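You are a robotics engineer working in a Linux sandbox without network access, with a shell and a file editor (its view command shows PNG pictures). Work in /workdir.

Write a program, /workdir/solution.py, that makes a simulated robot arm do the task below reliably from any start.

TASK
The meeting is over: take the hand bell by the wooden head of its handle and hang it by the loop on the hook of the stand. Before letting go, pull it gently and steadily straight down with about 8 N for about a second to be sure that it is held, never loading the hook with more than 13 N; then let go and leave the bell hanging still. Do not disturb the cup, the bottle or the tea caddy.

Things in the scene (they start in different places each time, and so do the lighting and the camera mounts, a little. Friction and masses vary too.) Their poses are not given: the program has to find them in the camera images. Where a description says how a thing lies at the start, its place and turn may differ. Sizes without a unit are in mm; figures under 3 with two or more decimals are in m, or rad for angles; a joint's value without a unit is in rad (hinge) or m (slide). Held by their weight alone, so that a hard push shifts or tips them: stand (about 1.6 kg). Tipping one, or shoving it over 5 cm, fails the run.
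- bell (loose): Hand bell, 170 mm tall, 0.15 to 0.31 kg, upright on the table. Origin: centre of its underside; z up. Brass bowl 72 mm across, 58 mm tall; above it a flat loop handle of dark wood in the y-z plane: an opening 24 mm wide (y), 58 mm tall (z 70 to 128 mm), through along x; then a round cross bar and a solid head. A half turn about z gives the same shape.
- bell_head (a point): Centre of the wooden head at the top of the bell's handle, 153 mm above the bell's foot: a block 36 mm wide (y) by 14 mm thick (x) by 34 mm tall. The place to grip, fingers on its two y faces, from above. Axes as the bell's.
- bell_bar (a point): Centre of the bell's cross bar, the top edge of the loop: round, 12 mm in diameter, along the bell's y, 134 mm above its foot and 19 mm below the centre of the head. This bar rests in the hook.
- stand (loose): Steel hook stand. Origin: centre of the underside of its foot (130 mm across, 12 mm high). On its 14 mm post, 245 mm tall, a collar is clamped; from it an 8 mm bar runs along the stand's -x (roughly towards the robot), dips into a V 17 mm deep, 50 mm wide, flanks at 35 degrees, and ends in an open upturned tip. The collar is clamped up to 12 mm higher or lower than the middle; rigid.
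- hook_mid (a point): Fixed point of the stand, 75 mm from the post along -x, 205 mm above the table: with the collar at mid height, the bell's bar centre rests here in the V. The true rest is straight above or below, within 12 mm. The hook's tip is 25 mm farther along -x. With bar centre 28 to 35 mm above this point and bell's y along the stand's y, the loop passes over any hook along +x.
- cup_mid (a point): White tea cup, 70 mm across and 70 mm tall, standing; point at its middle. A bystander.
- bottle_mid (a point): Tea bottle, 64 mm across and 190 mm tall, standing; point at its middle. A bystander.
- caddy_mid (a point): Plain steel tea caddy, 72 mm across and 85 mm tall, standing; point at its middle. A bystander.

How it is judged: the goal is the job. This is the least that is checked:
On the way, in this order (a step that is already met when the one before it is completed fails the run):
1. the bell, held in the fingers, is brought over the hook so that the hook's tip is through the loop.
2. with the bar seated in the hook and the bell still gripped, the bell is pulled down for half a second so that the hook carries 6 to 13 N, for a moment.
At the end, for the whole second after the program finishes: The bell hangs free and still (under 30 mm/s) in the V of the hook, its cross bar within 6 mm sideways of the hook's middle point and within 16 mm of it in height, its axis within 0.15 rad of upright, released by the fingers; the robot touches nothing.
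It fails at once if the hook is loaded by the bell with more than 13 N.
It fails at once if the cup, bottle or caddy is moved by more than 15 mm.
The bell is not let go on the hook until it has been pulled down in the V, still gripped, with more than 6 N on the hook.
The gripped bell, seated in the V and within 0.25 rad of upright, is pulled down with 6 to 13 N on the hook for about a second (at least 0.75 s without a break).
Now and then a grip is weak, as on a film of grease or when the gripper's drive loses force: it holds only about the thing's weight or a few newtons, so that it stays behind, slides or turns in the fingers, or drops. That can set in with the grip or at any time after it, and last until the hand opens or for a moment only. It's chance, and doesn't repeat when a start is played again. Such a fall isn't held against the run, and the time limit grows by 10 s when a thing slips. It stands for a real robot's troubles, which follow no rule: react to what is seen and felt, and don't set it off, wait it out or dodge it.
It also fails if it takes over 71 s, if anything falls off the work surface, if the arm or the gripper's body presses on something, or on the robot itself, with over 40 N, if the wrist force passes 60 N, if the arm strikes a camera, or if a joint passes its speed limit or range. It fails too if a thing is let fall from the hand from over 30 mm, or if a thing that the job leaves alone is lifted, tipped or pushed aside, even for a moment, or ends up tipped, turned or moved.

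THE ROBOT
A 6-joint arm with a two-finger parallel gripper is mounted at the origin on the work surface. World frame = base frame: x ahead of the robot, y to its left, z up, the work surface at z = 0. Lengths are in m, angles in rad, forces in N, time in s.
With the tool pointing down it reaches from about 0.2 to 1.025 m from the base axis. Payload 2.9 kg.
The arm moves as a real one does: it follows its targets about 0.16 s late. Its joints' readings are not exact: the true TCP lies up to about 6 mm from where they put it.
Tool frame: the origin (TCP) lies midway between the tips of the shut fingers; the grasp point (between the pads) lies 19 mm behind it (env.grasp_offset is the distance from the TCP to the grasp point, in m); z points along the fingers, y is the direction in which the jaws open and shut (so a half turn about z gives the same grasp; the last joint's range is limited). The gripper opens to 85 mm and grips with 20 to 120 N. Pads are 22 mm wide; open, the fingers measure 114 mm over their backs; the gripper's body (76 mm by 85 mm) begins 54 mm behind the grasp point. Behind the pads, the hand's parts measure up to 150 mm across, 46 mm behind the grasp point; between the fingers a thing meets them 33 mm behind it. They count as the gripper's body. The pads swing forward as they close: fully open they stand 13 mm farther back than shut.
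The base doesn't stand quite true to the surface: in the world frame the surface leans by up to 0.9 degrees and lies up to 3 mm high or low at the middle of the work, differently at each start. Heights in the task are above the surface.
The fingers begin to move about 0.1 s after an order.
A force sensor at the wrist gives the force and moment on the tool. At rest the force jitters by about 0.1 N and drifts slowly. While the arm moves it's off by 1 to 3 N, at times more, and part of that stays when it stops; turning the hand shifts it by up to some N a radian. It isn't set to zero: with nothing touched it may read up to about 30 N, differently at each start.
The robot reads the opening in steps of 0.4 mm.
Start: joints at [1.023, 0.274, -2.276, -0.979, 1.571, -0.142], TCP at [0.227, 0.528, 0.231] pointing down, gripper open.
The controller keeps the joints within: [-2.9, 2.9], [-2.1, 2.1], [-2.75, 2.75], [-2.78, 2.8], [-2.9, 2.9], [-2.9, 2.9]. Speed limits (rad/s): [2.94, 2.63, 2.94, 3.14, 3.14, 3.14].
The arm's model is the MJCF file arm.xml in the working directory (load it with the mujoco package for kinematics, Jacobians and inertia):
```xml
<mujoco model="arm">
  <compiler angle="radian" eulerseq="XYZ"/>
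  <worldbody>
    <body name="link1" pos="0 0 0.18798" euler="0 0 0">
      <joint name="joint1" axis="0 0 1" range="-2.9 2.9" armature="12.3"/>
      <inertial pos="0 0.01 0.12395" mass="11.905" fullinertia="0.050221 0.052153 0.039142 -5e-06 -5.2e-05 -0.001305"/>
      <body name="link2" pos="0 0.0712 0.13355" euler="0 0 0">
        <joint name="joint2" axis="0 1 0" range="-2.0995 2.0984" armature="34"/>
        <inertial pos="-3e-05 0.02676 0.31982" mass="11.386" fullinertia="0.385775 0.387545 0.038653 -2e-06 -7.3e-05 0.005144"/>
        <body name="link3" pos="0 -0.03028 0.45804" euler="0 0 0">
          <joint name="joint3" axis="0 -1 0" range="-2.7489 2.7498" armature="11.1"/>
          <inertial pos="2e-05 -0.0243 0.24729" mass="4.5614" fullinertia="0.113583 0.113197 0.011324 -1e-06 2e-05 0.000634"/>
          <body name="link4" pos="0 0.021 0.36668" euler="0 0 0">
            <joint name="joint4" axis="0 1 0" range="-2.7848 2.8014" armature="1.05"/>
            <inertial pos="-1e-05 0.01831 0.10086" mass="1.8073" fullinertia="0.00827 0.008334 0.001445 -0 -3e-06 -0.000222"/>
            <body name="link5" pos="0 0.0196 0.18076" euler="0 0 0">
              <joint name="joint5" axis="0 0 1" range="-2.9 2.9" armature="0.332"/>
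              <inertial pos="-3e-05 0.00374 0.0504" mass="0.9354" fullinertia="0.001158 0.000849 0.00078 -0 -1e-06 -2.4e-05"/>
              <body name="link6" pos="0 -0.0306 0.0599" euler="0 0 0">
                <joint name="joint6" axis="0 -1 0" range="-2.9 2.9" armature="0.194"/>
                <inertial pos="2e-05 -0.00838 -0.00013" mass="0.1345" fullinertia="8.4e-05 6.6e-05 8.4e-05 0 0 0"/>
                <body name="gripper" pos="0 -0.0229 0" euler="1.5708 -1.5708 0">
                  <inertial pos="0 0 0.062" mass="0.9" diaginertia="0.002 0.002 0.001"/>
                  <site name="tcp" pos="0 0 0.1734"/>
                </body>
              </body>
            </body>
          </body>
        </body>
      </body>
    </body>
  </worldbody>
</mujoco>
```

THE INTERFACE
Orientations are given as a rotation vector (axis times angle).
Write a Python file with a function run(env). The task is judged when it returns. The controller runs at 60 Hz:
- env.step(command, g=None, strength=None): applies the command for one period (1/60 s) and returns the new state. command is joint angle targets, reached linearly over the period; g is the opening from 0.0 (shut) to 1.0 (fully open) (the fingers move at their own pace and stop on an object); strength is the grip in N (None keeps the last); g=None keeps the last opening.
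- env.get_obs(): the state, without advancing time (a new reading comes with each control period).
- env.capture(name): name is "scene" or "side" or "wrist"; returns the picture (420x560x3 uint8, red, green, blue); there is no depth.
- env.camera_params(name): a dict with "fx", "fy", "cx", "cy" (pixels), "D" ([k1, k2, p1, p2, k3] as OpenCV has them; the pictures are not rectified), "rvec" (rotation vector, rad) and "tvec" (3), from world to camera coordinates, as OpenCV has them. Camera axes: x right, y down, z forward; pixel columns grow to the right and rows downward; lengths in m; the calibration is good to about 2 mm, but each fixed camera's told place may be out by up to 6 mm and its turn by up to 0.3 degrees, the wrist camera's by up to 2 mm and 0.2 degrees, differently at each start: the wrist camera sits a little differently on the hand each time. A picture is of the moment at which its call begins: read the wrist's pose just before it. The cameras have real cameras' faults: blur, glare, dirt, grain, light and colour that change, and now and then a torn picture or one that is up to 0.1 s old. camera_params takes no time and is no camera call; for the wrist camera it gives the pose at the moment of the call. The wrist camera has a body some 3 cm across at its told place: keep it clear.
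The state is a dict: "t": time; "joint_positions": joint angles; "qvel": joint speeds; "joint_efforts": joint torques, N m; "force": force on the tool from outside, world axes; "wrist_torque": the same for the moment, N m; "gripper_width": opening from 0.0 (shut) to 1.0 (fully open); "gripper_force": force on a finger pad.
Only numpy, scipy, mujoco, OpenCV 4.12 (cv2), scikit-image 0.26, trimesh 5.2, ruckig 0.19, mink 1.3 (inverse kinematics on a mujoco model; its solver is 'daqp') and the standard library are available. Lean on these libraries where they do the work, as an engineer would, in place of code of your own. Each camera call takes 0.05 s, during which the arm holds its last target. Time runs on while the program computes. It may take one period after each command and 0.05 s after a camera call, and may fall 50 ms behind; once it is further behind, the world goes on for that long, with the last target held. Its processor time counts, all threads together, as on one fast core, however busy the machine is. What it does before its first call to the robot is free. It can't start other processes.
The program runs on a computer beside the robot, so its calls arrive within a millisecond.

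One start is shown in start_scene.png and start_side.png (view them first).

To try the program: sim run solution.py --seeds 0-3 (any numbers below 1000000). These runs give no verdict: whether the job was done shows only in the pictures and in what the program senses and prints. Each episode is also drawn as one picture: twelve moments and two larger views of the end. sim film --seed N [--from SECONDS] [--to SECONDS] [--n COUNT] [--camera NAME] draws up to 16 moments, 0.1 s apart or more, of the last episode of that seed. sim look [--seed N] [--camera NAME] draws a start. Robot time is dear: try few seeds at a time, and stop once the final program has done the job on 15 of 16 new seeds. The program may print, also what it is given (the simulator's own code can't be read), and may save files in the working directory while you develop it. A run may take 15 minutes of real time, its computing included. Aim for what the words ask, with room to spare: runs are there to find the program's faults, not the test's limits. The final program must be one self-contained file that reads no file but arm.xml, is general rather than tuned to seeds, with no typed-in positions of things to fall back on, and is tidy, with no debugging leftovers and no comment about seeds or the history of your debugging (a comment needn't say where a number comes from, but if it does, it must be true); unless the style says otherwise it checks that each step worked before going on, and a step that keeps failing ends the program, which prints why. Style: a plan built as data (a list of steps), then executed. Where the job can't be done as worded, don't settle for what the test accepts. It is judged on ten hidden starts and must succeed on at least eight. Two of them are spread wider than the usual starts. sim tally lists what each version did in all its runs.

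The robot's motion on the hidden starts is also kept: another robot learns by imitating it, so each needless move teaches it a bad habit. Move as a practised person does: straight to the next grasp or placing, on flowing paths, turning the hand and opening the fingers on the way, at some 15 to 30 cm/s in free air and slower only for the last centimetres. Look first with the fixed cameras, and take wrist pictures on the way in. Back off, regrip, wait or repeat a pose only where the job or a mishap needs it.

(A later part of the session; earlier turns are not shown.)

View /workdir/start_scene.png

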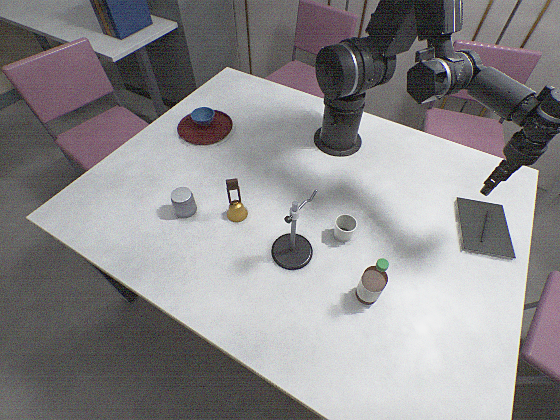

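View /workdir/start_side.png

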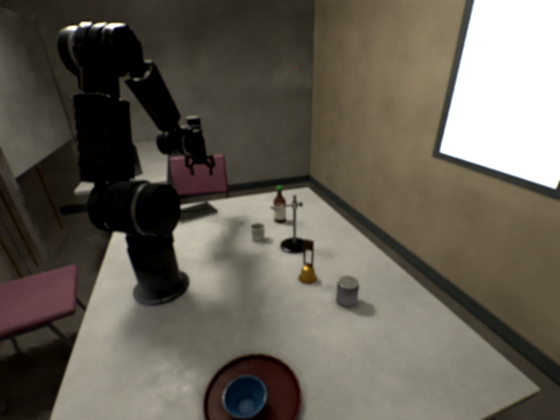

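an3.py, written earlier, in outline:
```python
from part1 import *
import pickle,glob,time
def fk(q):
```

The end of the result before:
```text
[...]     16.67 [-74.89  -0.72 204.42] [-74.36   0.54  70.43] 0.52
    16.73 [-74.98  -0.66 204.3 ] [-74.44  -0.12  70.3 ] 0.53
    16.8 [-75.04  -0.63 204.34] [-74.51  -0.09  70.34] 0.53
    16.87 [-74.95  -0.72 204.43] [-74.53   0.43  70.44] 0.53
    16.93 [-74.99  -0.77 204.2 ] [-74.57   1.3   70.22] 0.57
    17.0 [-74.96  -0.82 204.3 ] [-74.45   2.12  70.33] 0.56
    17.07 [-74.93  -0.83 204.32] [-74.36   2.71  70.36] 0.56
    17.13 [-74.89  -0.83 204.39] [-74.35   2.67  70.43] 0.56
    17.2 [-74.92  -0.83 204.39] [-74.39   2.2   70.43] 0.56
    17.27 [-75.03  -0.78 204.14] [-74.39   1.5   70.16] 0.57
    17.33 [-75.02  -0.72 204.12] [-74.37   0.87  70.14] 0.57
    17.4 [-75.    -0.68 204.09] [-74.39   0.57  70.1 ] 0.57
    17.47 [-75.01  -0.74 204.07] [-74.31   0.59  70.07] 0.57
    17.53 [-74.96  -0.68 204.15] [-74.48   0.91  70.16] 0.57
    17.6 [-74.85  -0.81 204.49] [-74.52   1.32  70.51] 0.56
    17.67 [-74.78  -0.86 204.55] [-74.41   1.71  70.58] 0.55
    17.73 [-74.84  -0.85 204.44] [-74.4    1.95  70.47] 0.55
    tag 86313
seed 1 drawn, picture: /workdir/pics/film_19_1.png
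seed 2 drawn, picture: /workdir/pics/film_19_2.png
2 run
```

```bash
cd /workdir; python -c "import matplotlib; print(matplotlib.__version__)"; cat > an5.py <<'E'
from an3 import *
import sys
np.set_printoptions(precision=2)
L,P=pickle.load(open('data/r_%s.pkl'%sys.argv[1],'rb'))
for a,b,k in eval(sys.argv[2]):
    for q,o in [l for l in L if a<l[1]['t']<b][::k]:
        print('%.2f'%o['t'],'z %.1f %.1f'%(fk(q).p[2]*1e3,fk(o['joint_positions']).p[2]*1e3),'e',(q-o['joint_positions'])[1:4]*1e3,'v',o['qvel'][1:4]*1e3,'tau',o['joint_efforts'][1:4],'F',o['force']-L[0][1]['force'],'%.1f %.0f'%(o['gripper_width']*85,o['gripper_force']))
    print()
E
python an5.py 77265 "[(4.6,6.0,2),(11,13.7,6),(13.7,16.6,4)]"
```

```text
4.62 z 133.4 135.7 e [ 5.94  0.36 -2.14] v [ -0.54  -0.25 -22.97] tau [  4.22  -5.39 -12.44] F [-0.12 -0.03  0.08] 58.6 0
4.65 z 133.4 135.9 e [ 5.97  0.37 -1.48] v [  0.12  -0.18 -15.66] tau [ 10.02  -5.23 -12.58] F [-0.08 -0.2   0.15] 54.0 0
4.68 z 133.4 135.9 e [ 5.92  0.39 -1.08] v [  0.37   0.47 -11.68] tau [ 16.11  -5.05 -12.65] F [-0.11  0.01 -0.  ] 49.0 0
4.72 z 133.4 136.0 e [ 5.9   0.35 -0.76] v [ 8.03  0.46 -7.85] tau [ 18.16  -4.87 -12.6 ] F [-0.14  0.04  0.21] 44.1 0
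4.75 z 133.4 135.9 e [ 5.48  0.35 -0.4 ] v [ 12.91   6.15 -33.08] tau [ 15.67  -4.7  -12.52] F [0.2  0.1  5.39] 39.2 6
4.78 z 133.4 136.0 e [5.04 0.28 0.88] v [ 15.49   3.44 -36.11] tau [13.62 -4.64 -9.3 ] F [-3.15  2.58 15.11] 38.0 18
4.82 z 133.4 136.0 e [4.52 0.31 1.74] v [ 13.59   1.88 -17.86] tau [11.1  -4.68 -8.86] F [-3.85  3.33 19.09] 38.0 19
4.85 z 133.4 135.9 e [4.19 0.32 2.25] v [  8.07   1.07 -10.5 ] tau [11.19 -4.69 -8.49] F [-4.33  3.71 22.34] 38.0 19
4.88 z 133.4 135.9 e [3.98 0.33 2.55] v [ 3.47  0.03 -4.35] tau [12.51 -4.71 -8.29] F [-4.65  3.77 23.16] 38.0 19
4.92 z 133.4 135.9 e [3.95 0.24 2.6 ] v [-0.54 -0.56 -1.35] tau [13.99 -4.73 -8.36] F [-4.59  3.8  23.09] 38.0 19
4.95 z 133.4 136.2 e [4.09 0.13 3.48] v [ -4.17  10.68 -28.47] tau [14.35 -4.72 -5.29] F [-11.01   7.97  57.58] 35.7 77
4.98 z 133.5 136.4 e [3.58 0.29 4.89] v [ 1.7   2.15 -5.26] tau [14.2  -4.73 -5.52] F [-5.62  4.11 30.98] 35.4 77
5.02 z 133.9 136.4 e [2.01 0.5  6.65] v [-0.61  0.23 -1.57] tau [12.44 -4.65 -5.39] F [-5.91  4.84 35.14] 35.4 76
5.05 z 134.7 136.4 e [-1.34  0.81 10.45] v [ 0.09  0.43 -0.32] tau [ 5.68 -4.41 -4.61] F [-5.81  4.91 35.47] 35.4 76
5.08 z 136.2 136.4 e [-7.41  1.53 17.09] v [ 0.05 -0.69  0.34] tau [-10.62  -3.76  -2.56] F [-5.79  5.02 35.5 ] 35.4 76
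5.12 z 138.5 136.4 e [-16.48   2.59  27.24] v [-0.33  0.3   0.15] tau [-41.62  -2.46   1.63] F [-5.71  4.93 35.55] 35.4 76
5.15 z 141.5 136.4 e [-28.7    4.11  40.94] v [-1.4   3.42 11.92] tau [-91.22  -0.23   8.22] F [-5.71  4.87 37.39] 35.4 76
5.18 z 145.3 136.3 e [-43.27   5.95  56.59] v [-43.91   6.58  91.81] tau [-133.39    3.21   12.75] F [ 1.9  -0.52 43.16] 35.4 77
5.22 z 149.9 136.5 e [-58.91   8.48  72.62] v [-117.85    1.71  214.77] tau [-161.81    8.16   15.19] F [ 8.89 -5.75 34.88] 35.4 76
5.25 z 155.3 136.5 e [-74.81  12.16  87.01] v [-201.89   -5.75  391.48] tau [-182.78   14.94   11.08] F [ 3.47 -2.35 17.25] 35.0 78
5.28 z 161.4 136.8 e [-90.53  16.52  99.81] v [-293.82   -7.08  522.96] tau [-199.07   23.92    5.68] F [ 1.1  -1.46  1.8 ] 35.0 79
5.32 z 168.3 137.7 e [-105.56   21.75  112.58] v [-390.7     4.96  592.98] tau [-211.38   34.55    1.57] F [-0.55 -0.   -3.31] 35.0 80
5.35 z 175.7 140.1 e [-118.95   27.29  126.3 ] v [-489.71   35.05  635.54] tau [-216.12   40.98    2.02] F [-0.75 -0.28 -3.84] 35.0 80
5.38 z 183.5 143.9 e [-129.87   32.48  139.75] v [-584.99   74.25  711.54] tau [-213.36   43.81    3.31] F [-0.85 -0.09 -4.33] 35.0 80
5.42 z 191.4 148.8 e [-137.82   36.98  151.14] v [-671.51  116.01  802.42] tau [-203.82   44.19    3.84] F [-0.53 -0.01 -4.17] 35.0 80
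5.45 z 199.3 154.8 e [-142.3    40.78  159.38] v [-741.97  152.97  881.57] tau [-188.63   43.36    3.72] F [-0.09  0.16 -3.6 ] 35.0 80
5.48 z 207.1 161.7 e [-143.3    43.75  164.2 ] v [-795.3   183.73  942.7 ] tau [-169.19   42.18    3.41] F [-0.35  0.25 -3.01] 35.0 80
5.52 z 214.4 169.2 e [-140.88   45.83  165.38] v [-829.05  207.27  982.29] tau [-146.91   41.03    3.03] F [-0.37  0.14 -2.2 ] 35.0 80
5.55 z 221.2 177.1 e [-135.26   46.93  162.82] v [-839.2   225.67  999.71] tau [-123.13   39.97    2.6 ] F [ 0.53 -0.29 -2.13] 35.0 80
5.58 z 227.2 185.3 e [-126.84   46.74  156.58] v [-827.65  238.06  991.76] tau [-99.11  38.8    2.06] F [ 0.41  0.23 -2.69] 35.0 80
5.62 z 232.5 193.5 e [-116.46   45.18  147.08] v [-796.32  243.08  962.9 ] tau [-76.2   37.27   1.44] F [-0.38  0.59 -2.22] 35.0 80
5.65 z 236.9 201.5 e [-104.99   42.15  135.23] v [-747.56  241.79  910.85] tau [-56.24  35.24   0.84] F [ 0.57  0.03 -2.58] 35.0 80
5.68 z 240.6 209.1 e [-93.23  37.85 121.69] v [-685.19  230.2   841.32] tau [-40.77  32.8    0.31] F [ 0.01  0.1  -2.29] 35.0 80
5.72 z 243.4 216.1 e [-81.63  32.35 106.99] v [-613.64  213.24  759.26] tau [-30.33  30.1   -0.12] F [-0.6  -0.08 -2.3 ] 35.0 80
5.75 z 245.4 222.3 e [-70.51  25.97  91.49] v [-541.49  185.18  670.54] tau [-24.41  27.45  -0.54] F [ 0.06  0.9  -1.75] 35.0 80
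5.78 z 246.6 227.8 e [-59.96  18.98  75.68] v [-467.32  149.9   575.22] tau [-21.99  25.02  -0.9 ] F [-0.13 -0.49 -1.75] 35.0 80
5.82 z 247.2 232.3 e [-50.35  11.85  60.13] v [-396.91  109.82  475.12] tau [-21.82  23.08  -1.25] F [-0.76 -0.87 -1.74] 35.0 80
5.85 z 247.3 236.0 e [-41.99   5.02  45.78] v [-328.43   65.27  376.02] tau [-23.56  21.9   -1.49] F [-0.41 -1.04 -1.43] 35.0 80
5.88 z 247.1 238.7 e [-35.32  -1.11  33.36] v [-268.12   19.19  281.97] tau [-27.44  21.62  -1.58] F [-0.48 -0.99 -1.54] 35.0 80
5.92 z 246.7 240.7 e [-30.45  -6.32  23.33] v [-215.61   -1.12  204.05] tau [-33.8   17.08  -1.79] F [-1.71 -0.03 -2.84] 35.0 80
5.95 z 246.4 242.4 e [-27.26 -11.79  15.56] v [-171.65   -1.26  133.21] tau [-42.63   4.99  -1.87] F [-1.49 -0.62 -2.53] 35.0 80
5.98 z 246.0 244.0 e [-25.32 -17.17   9.95] v [-139.31  -12.29   71.4 ] tau [-52.35  -7.16  -1.52] F [-1.35 -1.78 -1.83] 35.0 80

11.02 z 201.6 202.1 e [ 1.4  -0.45 -1.95] v [  9.95  -3.26 -12.78] tau [  2.12   2.44 -13.35] F [-0.64 -0.08 -2.02] 35.0 80
11.12 z 201.2 201.8 e [ 1.42 -0.53 -1.93] v [  9.16  -2.09 -11.2 ] tau [  2.11   2.4  -13.35] F [-0.57 -0.09 -2.06] 35.0 80
11.22 z 200.8 201.4 e [ 1.5  -0.5  -1.84] v [  9.52  -2.11 -14.51] tau [  2.29   2.17 -13.15] F [-0.34  0.08 -1.23] 35.0 80
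11.32 z 200.6 201.2 e [ 0.87 -0.48 -0.84] v [  8.09  -0.63 -11.52] tau [  2.17   1.44 -12.68] F [-0.04  0.25 -0.23] 35.0 80
11.42 z 200.6 201.0 e [ 0.29 -0.38  0.03] v [ 3.85 -0.65 -5.26] tau [  1.81   0.87 -12.33] F [-0.05  0.19  1.07] 35.0 80
11.52 z 200.6 200.9 e [ 0.13 -0.32  0.22] v [ 0.26 -1.12  0.1 ] tau [  3.2    0.52 -12.21] F [0.08 0.14 1.66] 35.0 80
11.62 z 200.6 200.9 e [ 0.16 -0.29  0.3 ] v [-0.74 -0.26 -0.55] tau [  3.64   0.33 -12.07] F [0.29 0.25 1.73] 35.0 80
11.72 z 200.6 200.9 e [ 0.15 -0.21  0.27] v [0.11 0.82 0.48] tau [  4.15   0.12 -11.93] F [0.69 0.15 1.94] 35.0 80
11.82 z 200.6 200.9 e [ 0.15 -0.19  0.27] v [-0.32 -1.25 -0.88] tau [  4.67  -0.04 -11.74] F [0.86 0.2  2.01] 35.0 80
11.92 z 200.6 200.9 e [ 0.17 -0.14  0.27] v [ 0.68 -0.03  0.42] tau [  5.23  -0.19 -11.57] F [0.92 0.29 2.15] 35.0 80
12.02 z 200.6 200.8 e [ 0.13 -0.13  0.24] v [0.2  0.39 0.79] tau [  5.77  -0.29 -11.38] F [1.2  0.25 2.25] 35.0 80
12.12 z 200.6 200.8 e [ 0.14 -0.09  0.29] v [-0.59 -0.18 -0.2 ] tau [  6.32  -0.38 -11.19] F [1.28 0.26 2.31] 35.0 80
12.22 z 200.6 200.8 e [ 0.17 -0.08  0.27] v [ 0.15 -0.57 -0.25] tau [  6.87  -0.46 -11.01] F [1.47 0.29 2.35] 35.0 80
12.32 z 200.6 200.8 e [ 0.31 -0.1   0.13] v [-0.34  0.29 -0.7 ] tau [  7.6   -0.53 -10.84] F [1.46 0.3  2.41] 35.0 80
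12.42 z 200.5 200.8 e [ 0.53 -0.14 -0.21] v [ 0.72 -0.82  1.09] tau [  9.7   -0.67 -10.94] F [1.72 0.21 2.53] 35.0 80
12.52 z 200.4 200.8 e [ 0.75 -0.17 -0.48] v [ 0.24  0.27 -0.44] tau [ 12.71  -0.84 -11.31] F [1.87 0.39 2.74] 35.0 80
12.62 z 200.3 200.8 e [ 0.99 -0.23 -0.79] v [-0.94 -1.15 -0.26] tau [ 16.5   -1.06 -11.9 ] F [2.2  0.38 2.95] 35.0 80
12.72 z 200.2 200.5 e [ 0.39 -0.29 -0.29] v [ 11.43   0.84 -14.86] tau [  5.96  -1.64 -10.53] F [0.08 0.13 7.32] 35.0 81
12.82 z 200.2 200.3 e [-0.27 -0.34  0.5 ] v [ 2.57 -0.13 -4.54] tau [  6.13  -1.86 -10.19] F [-0.55  0.25 10.13] 35.0 81
12.92 z 200.2 200.3 e [-0.37 -0.33  0.64] v [ 0.48  0.06 -0.58] tau [  7.61  -1.94 -10.28] F [-0.76  0.24 10.02] 35.0 81
13.02 z 200.2 200.3 e [-0.34 -0.33  0.68] v [ 0.01 -0.03  0.8 ] tau [  7.68  -1.97 -10.33] F [-0.7   0.18  9.8 ] 35.0 81
13.12 z 200.2 200.3 e [-0.32 -0.31  0.66] v [-0.6  -0.91  0.14] tau [  7.7   -1.96 -10.33] F [-0.64  0.23  9.74] 35.0 81
13.22 z 200.2 200.3 e [-0.36 -0.33  0.68] v [ 0.12 -0.27 -0.36] tau [  7.71  -1.96 -10.35] F [-0.62  0.15  9.74] 35.0 81
13.32 z 200.2 200.2 e [-0.36 -0.31  0.66] v [-0.12  0.59 -0.36] tau [  7.7   -1.97 -10.34] F [-0.69  0.26  9.65] 35.0 81
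13.42 z 200.2 200.2 e [-0.39 -0.3   0.66] v [-0.18 -0.26 -0.38] tau [  7.72  -1.98 -10.36] F [-0.66  0.26  9.54] 35.0 81
13.52 z 200.2 200.3 e [-0.34 -0.33  0.67] v [ 0.12 -0.66  0.38] tau [  7.71  -1.98 -10.35] F [-0.66  0.35  9.54] 35.0 81
13.62 z 200.2 200.3 e [-0.36 -0.34  0.68] v [0.13 1.18 0.82] tau [  7.71  -1.98 -10.35] F [-0.63  0.25  9.34] 35.0 81

13.72 z 200.2 200.3 e [-0.35 -0.32  0.69] v [ 0.86  0.02 -0.04] tau [  7.71  -1.97 -10.36] F [-0.75  0.17  9.3 ] 35.0 81
13.83 z 200.3 200.3 e [-0.59 -0.23  0.99] v [ 0.82  0.33 -1.11] tau [  7.45  -1.94 -10.31] F [-0.56  0.19  9.26] 35.0 81
13.90 z 200.4 200.2 e [-0.92 -0.11  1.39] v [ 0.48  0.16 -0.87] tau [  5.83  -1.74 -10.06] F [-0.59  0.31  9.22] 35.0 81
13.97 z 200.5 200.3 e [-1.19 -0.05  1.8 ] v [-0.46 -0.24 -1.15] tau [ 3.54 -1.42 -9.59] F [-0.67  0.21  9.1 ] 35.0 81
14.03 z 200.7 200.3 e [-1.51  0.05  2.22] v [0.2  0.39 0.02] tau [ 1.02 -1.06 -9.  ] F [-0.53  0.37  9.08] 35.0 81
14.10 z 200.8 200.3 e [-1.83  0.16  2.66] v [ 0.12 -0.57 -0.13] tau [-1.6  -0.66 -8.36] F [-0.66  0.33  9.11] 35.0 81
14.17 z 200.9 200.3 e [-2.13  0.27  3.05] v [ 0.27 -0.24  0.58] tau [-4.25 -0.27 -7.69] F [-0.49  0.22  9.05] 35.0 81
14.23 z 201.1 200.3 e [-2.48  0.36  3.48] v [ 1.01 -0.35 -0.26] tau [-6.94  0.14 -6.99] F [-0.51  0.28  8.99] 35.0 81
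14.30 z 201.2 200.2 e [-2.78  0.5   3.86] v [-0.26 -0.65  1.04] tau [-9.61  0.55 -6.3 ] F [-0.48  0.28  8.97] 35.0 81
14.37 z 201.3 200.3 e [-3.08  0.6   4.31] v [0.42 0.33 0.29] tau [-12.29   0.96  -5.59] F [-0.55  0.28  8.87] 35.0 81
14.43 z 201.5 200.3 e [-3.37  0.71  4.77] v [-0.46  0.31 -0.27] tau [-14.97   1.38  -4.9 ] F [-0.51  0.26  8.8 ] 35.0 81
14.50 z 201.6 200.3 e [-3.7   0.78  5.13] v [-0.72 -0.02  0.9 ] tau [-17.67   1.79  -4.2 ] F [-0.53  0.35  8.77] 35.0 81
14.57 z 201.7 200.3 e [-4.04  0.89  5.58] v [-0.15  0.84 -0.38] tau [-20.33   2.22  -3.49] F [-0.6   0.23  8.83] 35.0 81
14.63 z 201.9 200.3 e [-4.33  1.02  5.95] v [ 0.22 -0.04  0.25] tau [-23.02   2.62  -2.79] F [-0.41  0.14  8.71] 35.0 81
14.70 z 202.0 200.3 e [-4.66  1.13  6.43] v [-0.1   0.04  0.73] tau [-25.7    3.03  -2.09] F [-0.37  0.31  8.72] 35.0 81
14.77 z 202.1 200.3 e [-4.94  1.24  6.8 ] v [ 0.78  0.09 -0.09] tau [-28.38   3.44  -1.38] F [-0.42  0.32  8.71] 35.0 81
14.83 z 202.3 200.3 e [-5.28  1.33  7.25] v [-0.64  0.61 -0.42] tau [-31.05   3.87  -0.67] F [-0.44  0.29  8.65] 35.0 81
14.90 z 202.4 200.2 e [-5.61  1.43  7.67] v [-0.89 -0.57 -0.56] tau [-33.73   4.28   0.04] F [-0.45  0.36  8.58] 35.0 81
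14.97 z 202.5 200.2 e [-5.92  1.59  8.08] v [ 0.   -0.25  0.15] tau [-36.4    4.7    0.74] F [-0.4   0.32  8.51] 35.0 81
15.03 z 202.7 200.3 e [-6.19  1.64  8.47] v [-0.36  0.19  0.06] tau [-39.09   5.12   1.44] F [-0.41  0.3   8.58] 35.0 81
15.10 z 202.8 200.3 e [-6.51  1.78  8.94] v [-0.37 -0.05 -0.07] tau [-41.76   5.54   2.15] F [-0.37  0.19  8.49] 35.0 81
15.17 z 202.9 200.3 e [-6.83  1.84  9.35] v [0.04 0.05 0.15] tau [-44.44   5.96   2.85] F [-0.43  0.32  8.46] 35.0 81
15.23 z 203.1 200.2 e [-7.18  1.96  9.71] v [-1.15  1.75  9.06] tau [-47.11   6.38   3.14] F [-0.26  0.36  8.84] 35.0 81
15.30 z 203.2 200.1 e [-7.43  2.05  9.48] v [-0.93  0.04  4.18] tau [-49.78   6.8    2.79] F [ 1.39  0.52 10.68] 35.0 81
15.37 z 203.3 200.1 e [-7.73  2.14  9.68] v [-0.31  0.25  3.17] tau [-52.44   7.22   3.14] F [ 1.72  0.29 11.42] 35.0 81
15.43 z 203.5 200.0 e [-8.07  2.24  9.78] v [-0.75 -0.19  4.73] tau [-55.11   7.65   3.35] F [ 1.89  0.26 12.4 ] 35.0 81
15.50 z 203.6 200.0 e [-8.33  2.31  9.97] v [-0.07 -0.45  3.95] tau [-57.79   8.06   3.58] F [ 2.04  0.15 13.07] 35.0 81
15.57 z 203.7 199.9 e [-8.69  2.45 10.1 ] v [0.66 0.11 4.38] tau [-60.46   8.48   3.8 ] F [ 2.06  0.1  13.95] 35.0 81
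15.63 z 203.9 199.8 e [-9.    2.54 10.22] v [-0.42  0.25  5.8 ] tau [-63.13   8.91   3.98] F [ 2.05 -0.07 14.7 ] 35.0 81
15.70 z 204.0 199.7 e [-9.31  2.63 10.36] v [-0.34  0.36  2.87] tau [-65.8    9.32   4.2 ] F [ 2.06 -0.27 15.65] 35.0 82
15.77 z 204.1 199.7 e [-9.6   2.7  10.52] v [-0.08  0.59  5.23] tau [-68.46   9.76   4.42] F [ 2.14 -0.12 16.61] 35.0 82
15.83 z 204.2 199.6 e [-9.71  2.73 10.36] v [0.55 0.17 3.36] tau [-70.86  10.15   4.61] F [ 2.08 -0.32 17.63] 35.0 82
15.90 z 204.2 199.6 e [-9.66  2.74 10.13] v [ 0.32 -0.23  2.34] tau [-71.91  10.36   4.75] F [ 2.07 -0.41 18.28] 35.0 82
15.97 z 204.2 199.3 e [-9.74  2.91  9.4 ] v [  5.86 -19.57  35.98] tau [-72.33  10.46   2.94] F [-0.21 -0.29  0.84] 38.8 0
16.03 z 204.2 198.6 e [-9.77  2.99  6.5 ] v [-0.46  4.26 20.51] tau [-80.79  11.66  -0.41] F [-0.92 -0.31  0.31] 48.3 0
16.10 z 204.2 198.3 e [-9.77  2.96  5.19] v [ 0.28 -0.57 20.85] tau [-103.08   14.77    0.16] F [-0.85 -0.33  0.13] 58.2 0
16.17 z 204.2 198.2 e [-9.27  2.98  3.71] v [-19.03  -0.81  18.78] tau [-109.37   17.88   -0.15] F [-0.71 -0.05  0.04] 62.0 0
16.23 z 204.2 199.1 e [-7.38  3.    2.72] v [-34.85   0.27  11.01] tau [-102.62   21.03   -0.06] F [-0.74  0.01 -0.  ] 62.0 0
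16.30 z 204.4 200.4 e [-5.49  3.18  2.84] v [-35.31   0.18   9.11] tau [-95.41  24.24   0.07] F [-0.68  0.17  0.08] 62.0 0
16.37 z 206.2 201.5 e [-7.32  4.63  7.47] v [-30.48   0.37  18.37] tau [-96.78  28.5    0.46] F [-0.73 -0.19  0.06] 62.0 0
16.43 z 210.7 202.4 e [-15.41   8.41  19.2 ] v [-42.87  -0.28  64.43] tau [-112.23   36.89    1.18] F [-0.52 -0.13  0.03] 62.0 0
16.50 z 218.2 203.4 e [-28.2   14.43  35.72] v [-91.65  26.38 155.33] tau [-135.75   46.07    1.63] F [-0.92 -0.24 -0.68] 62.0 0
16.57 z 227.6 206.9 e [-40.41  19.71  51.56] v [-172.37   80.64  262.21] tau [-151.76   48.35    1.83] F [-1.13 -0.13 -1.11] 62.0 0

Traceback (most recent call last):
  File "<string>", line 1, in <module>
    import matplotlib; print(matplotlib.__version__)
    ^^^^^^^^^^^^^^^^^
ModuleNotFoundError: No module named 'matplotlib'
```

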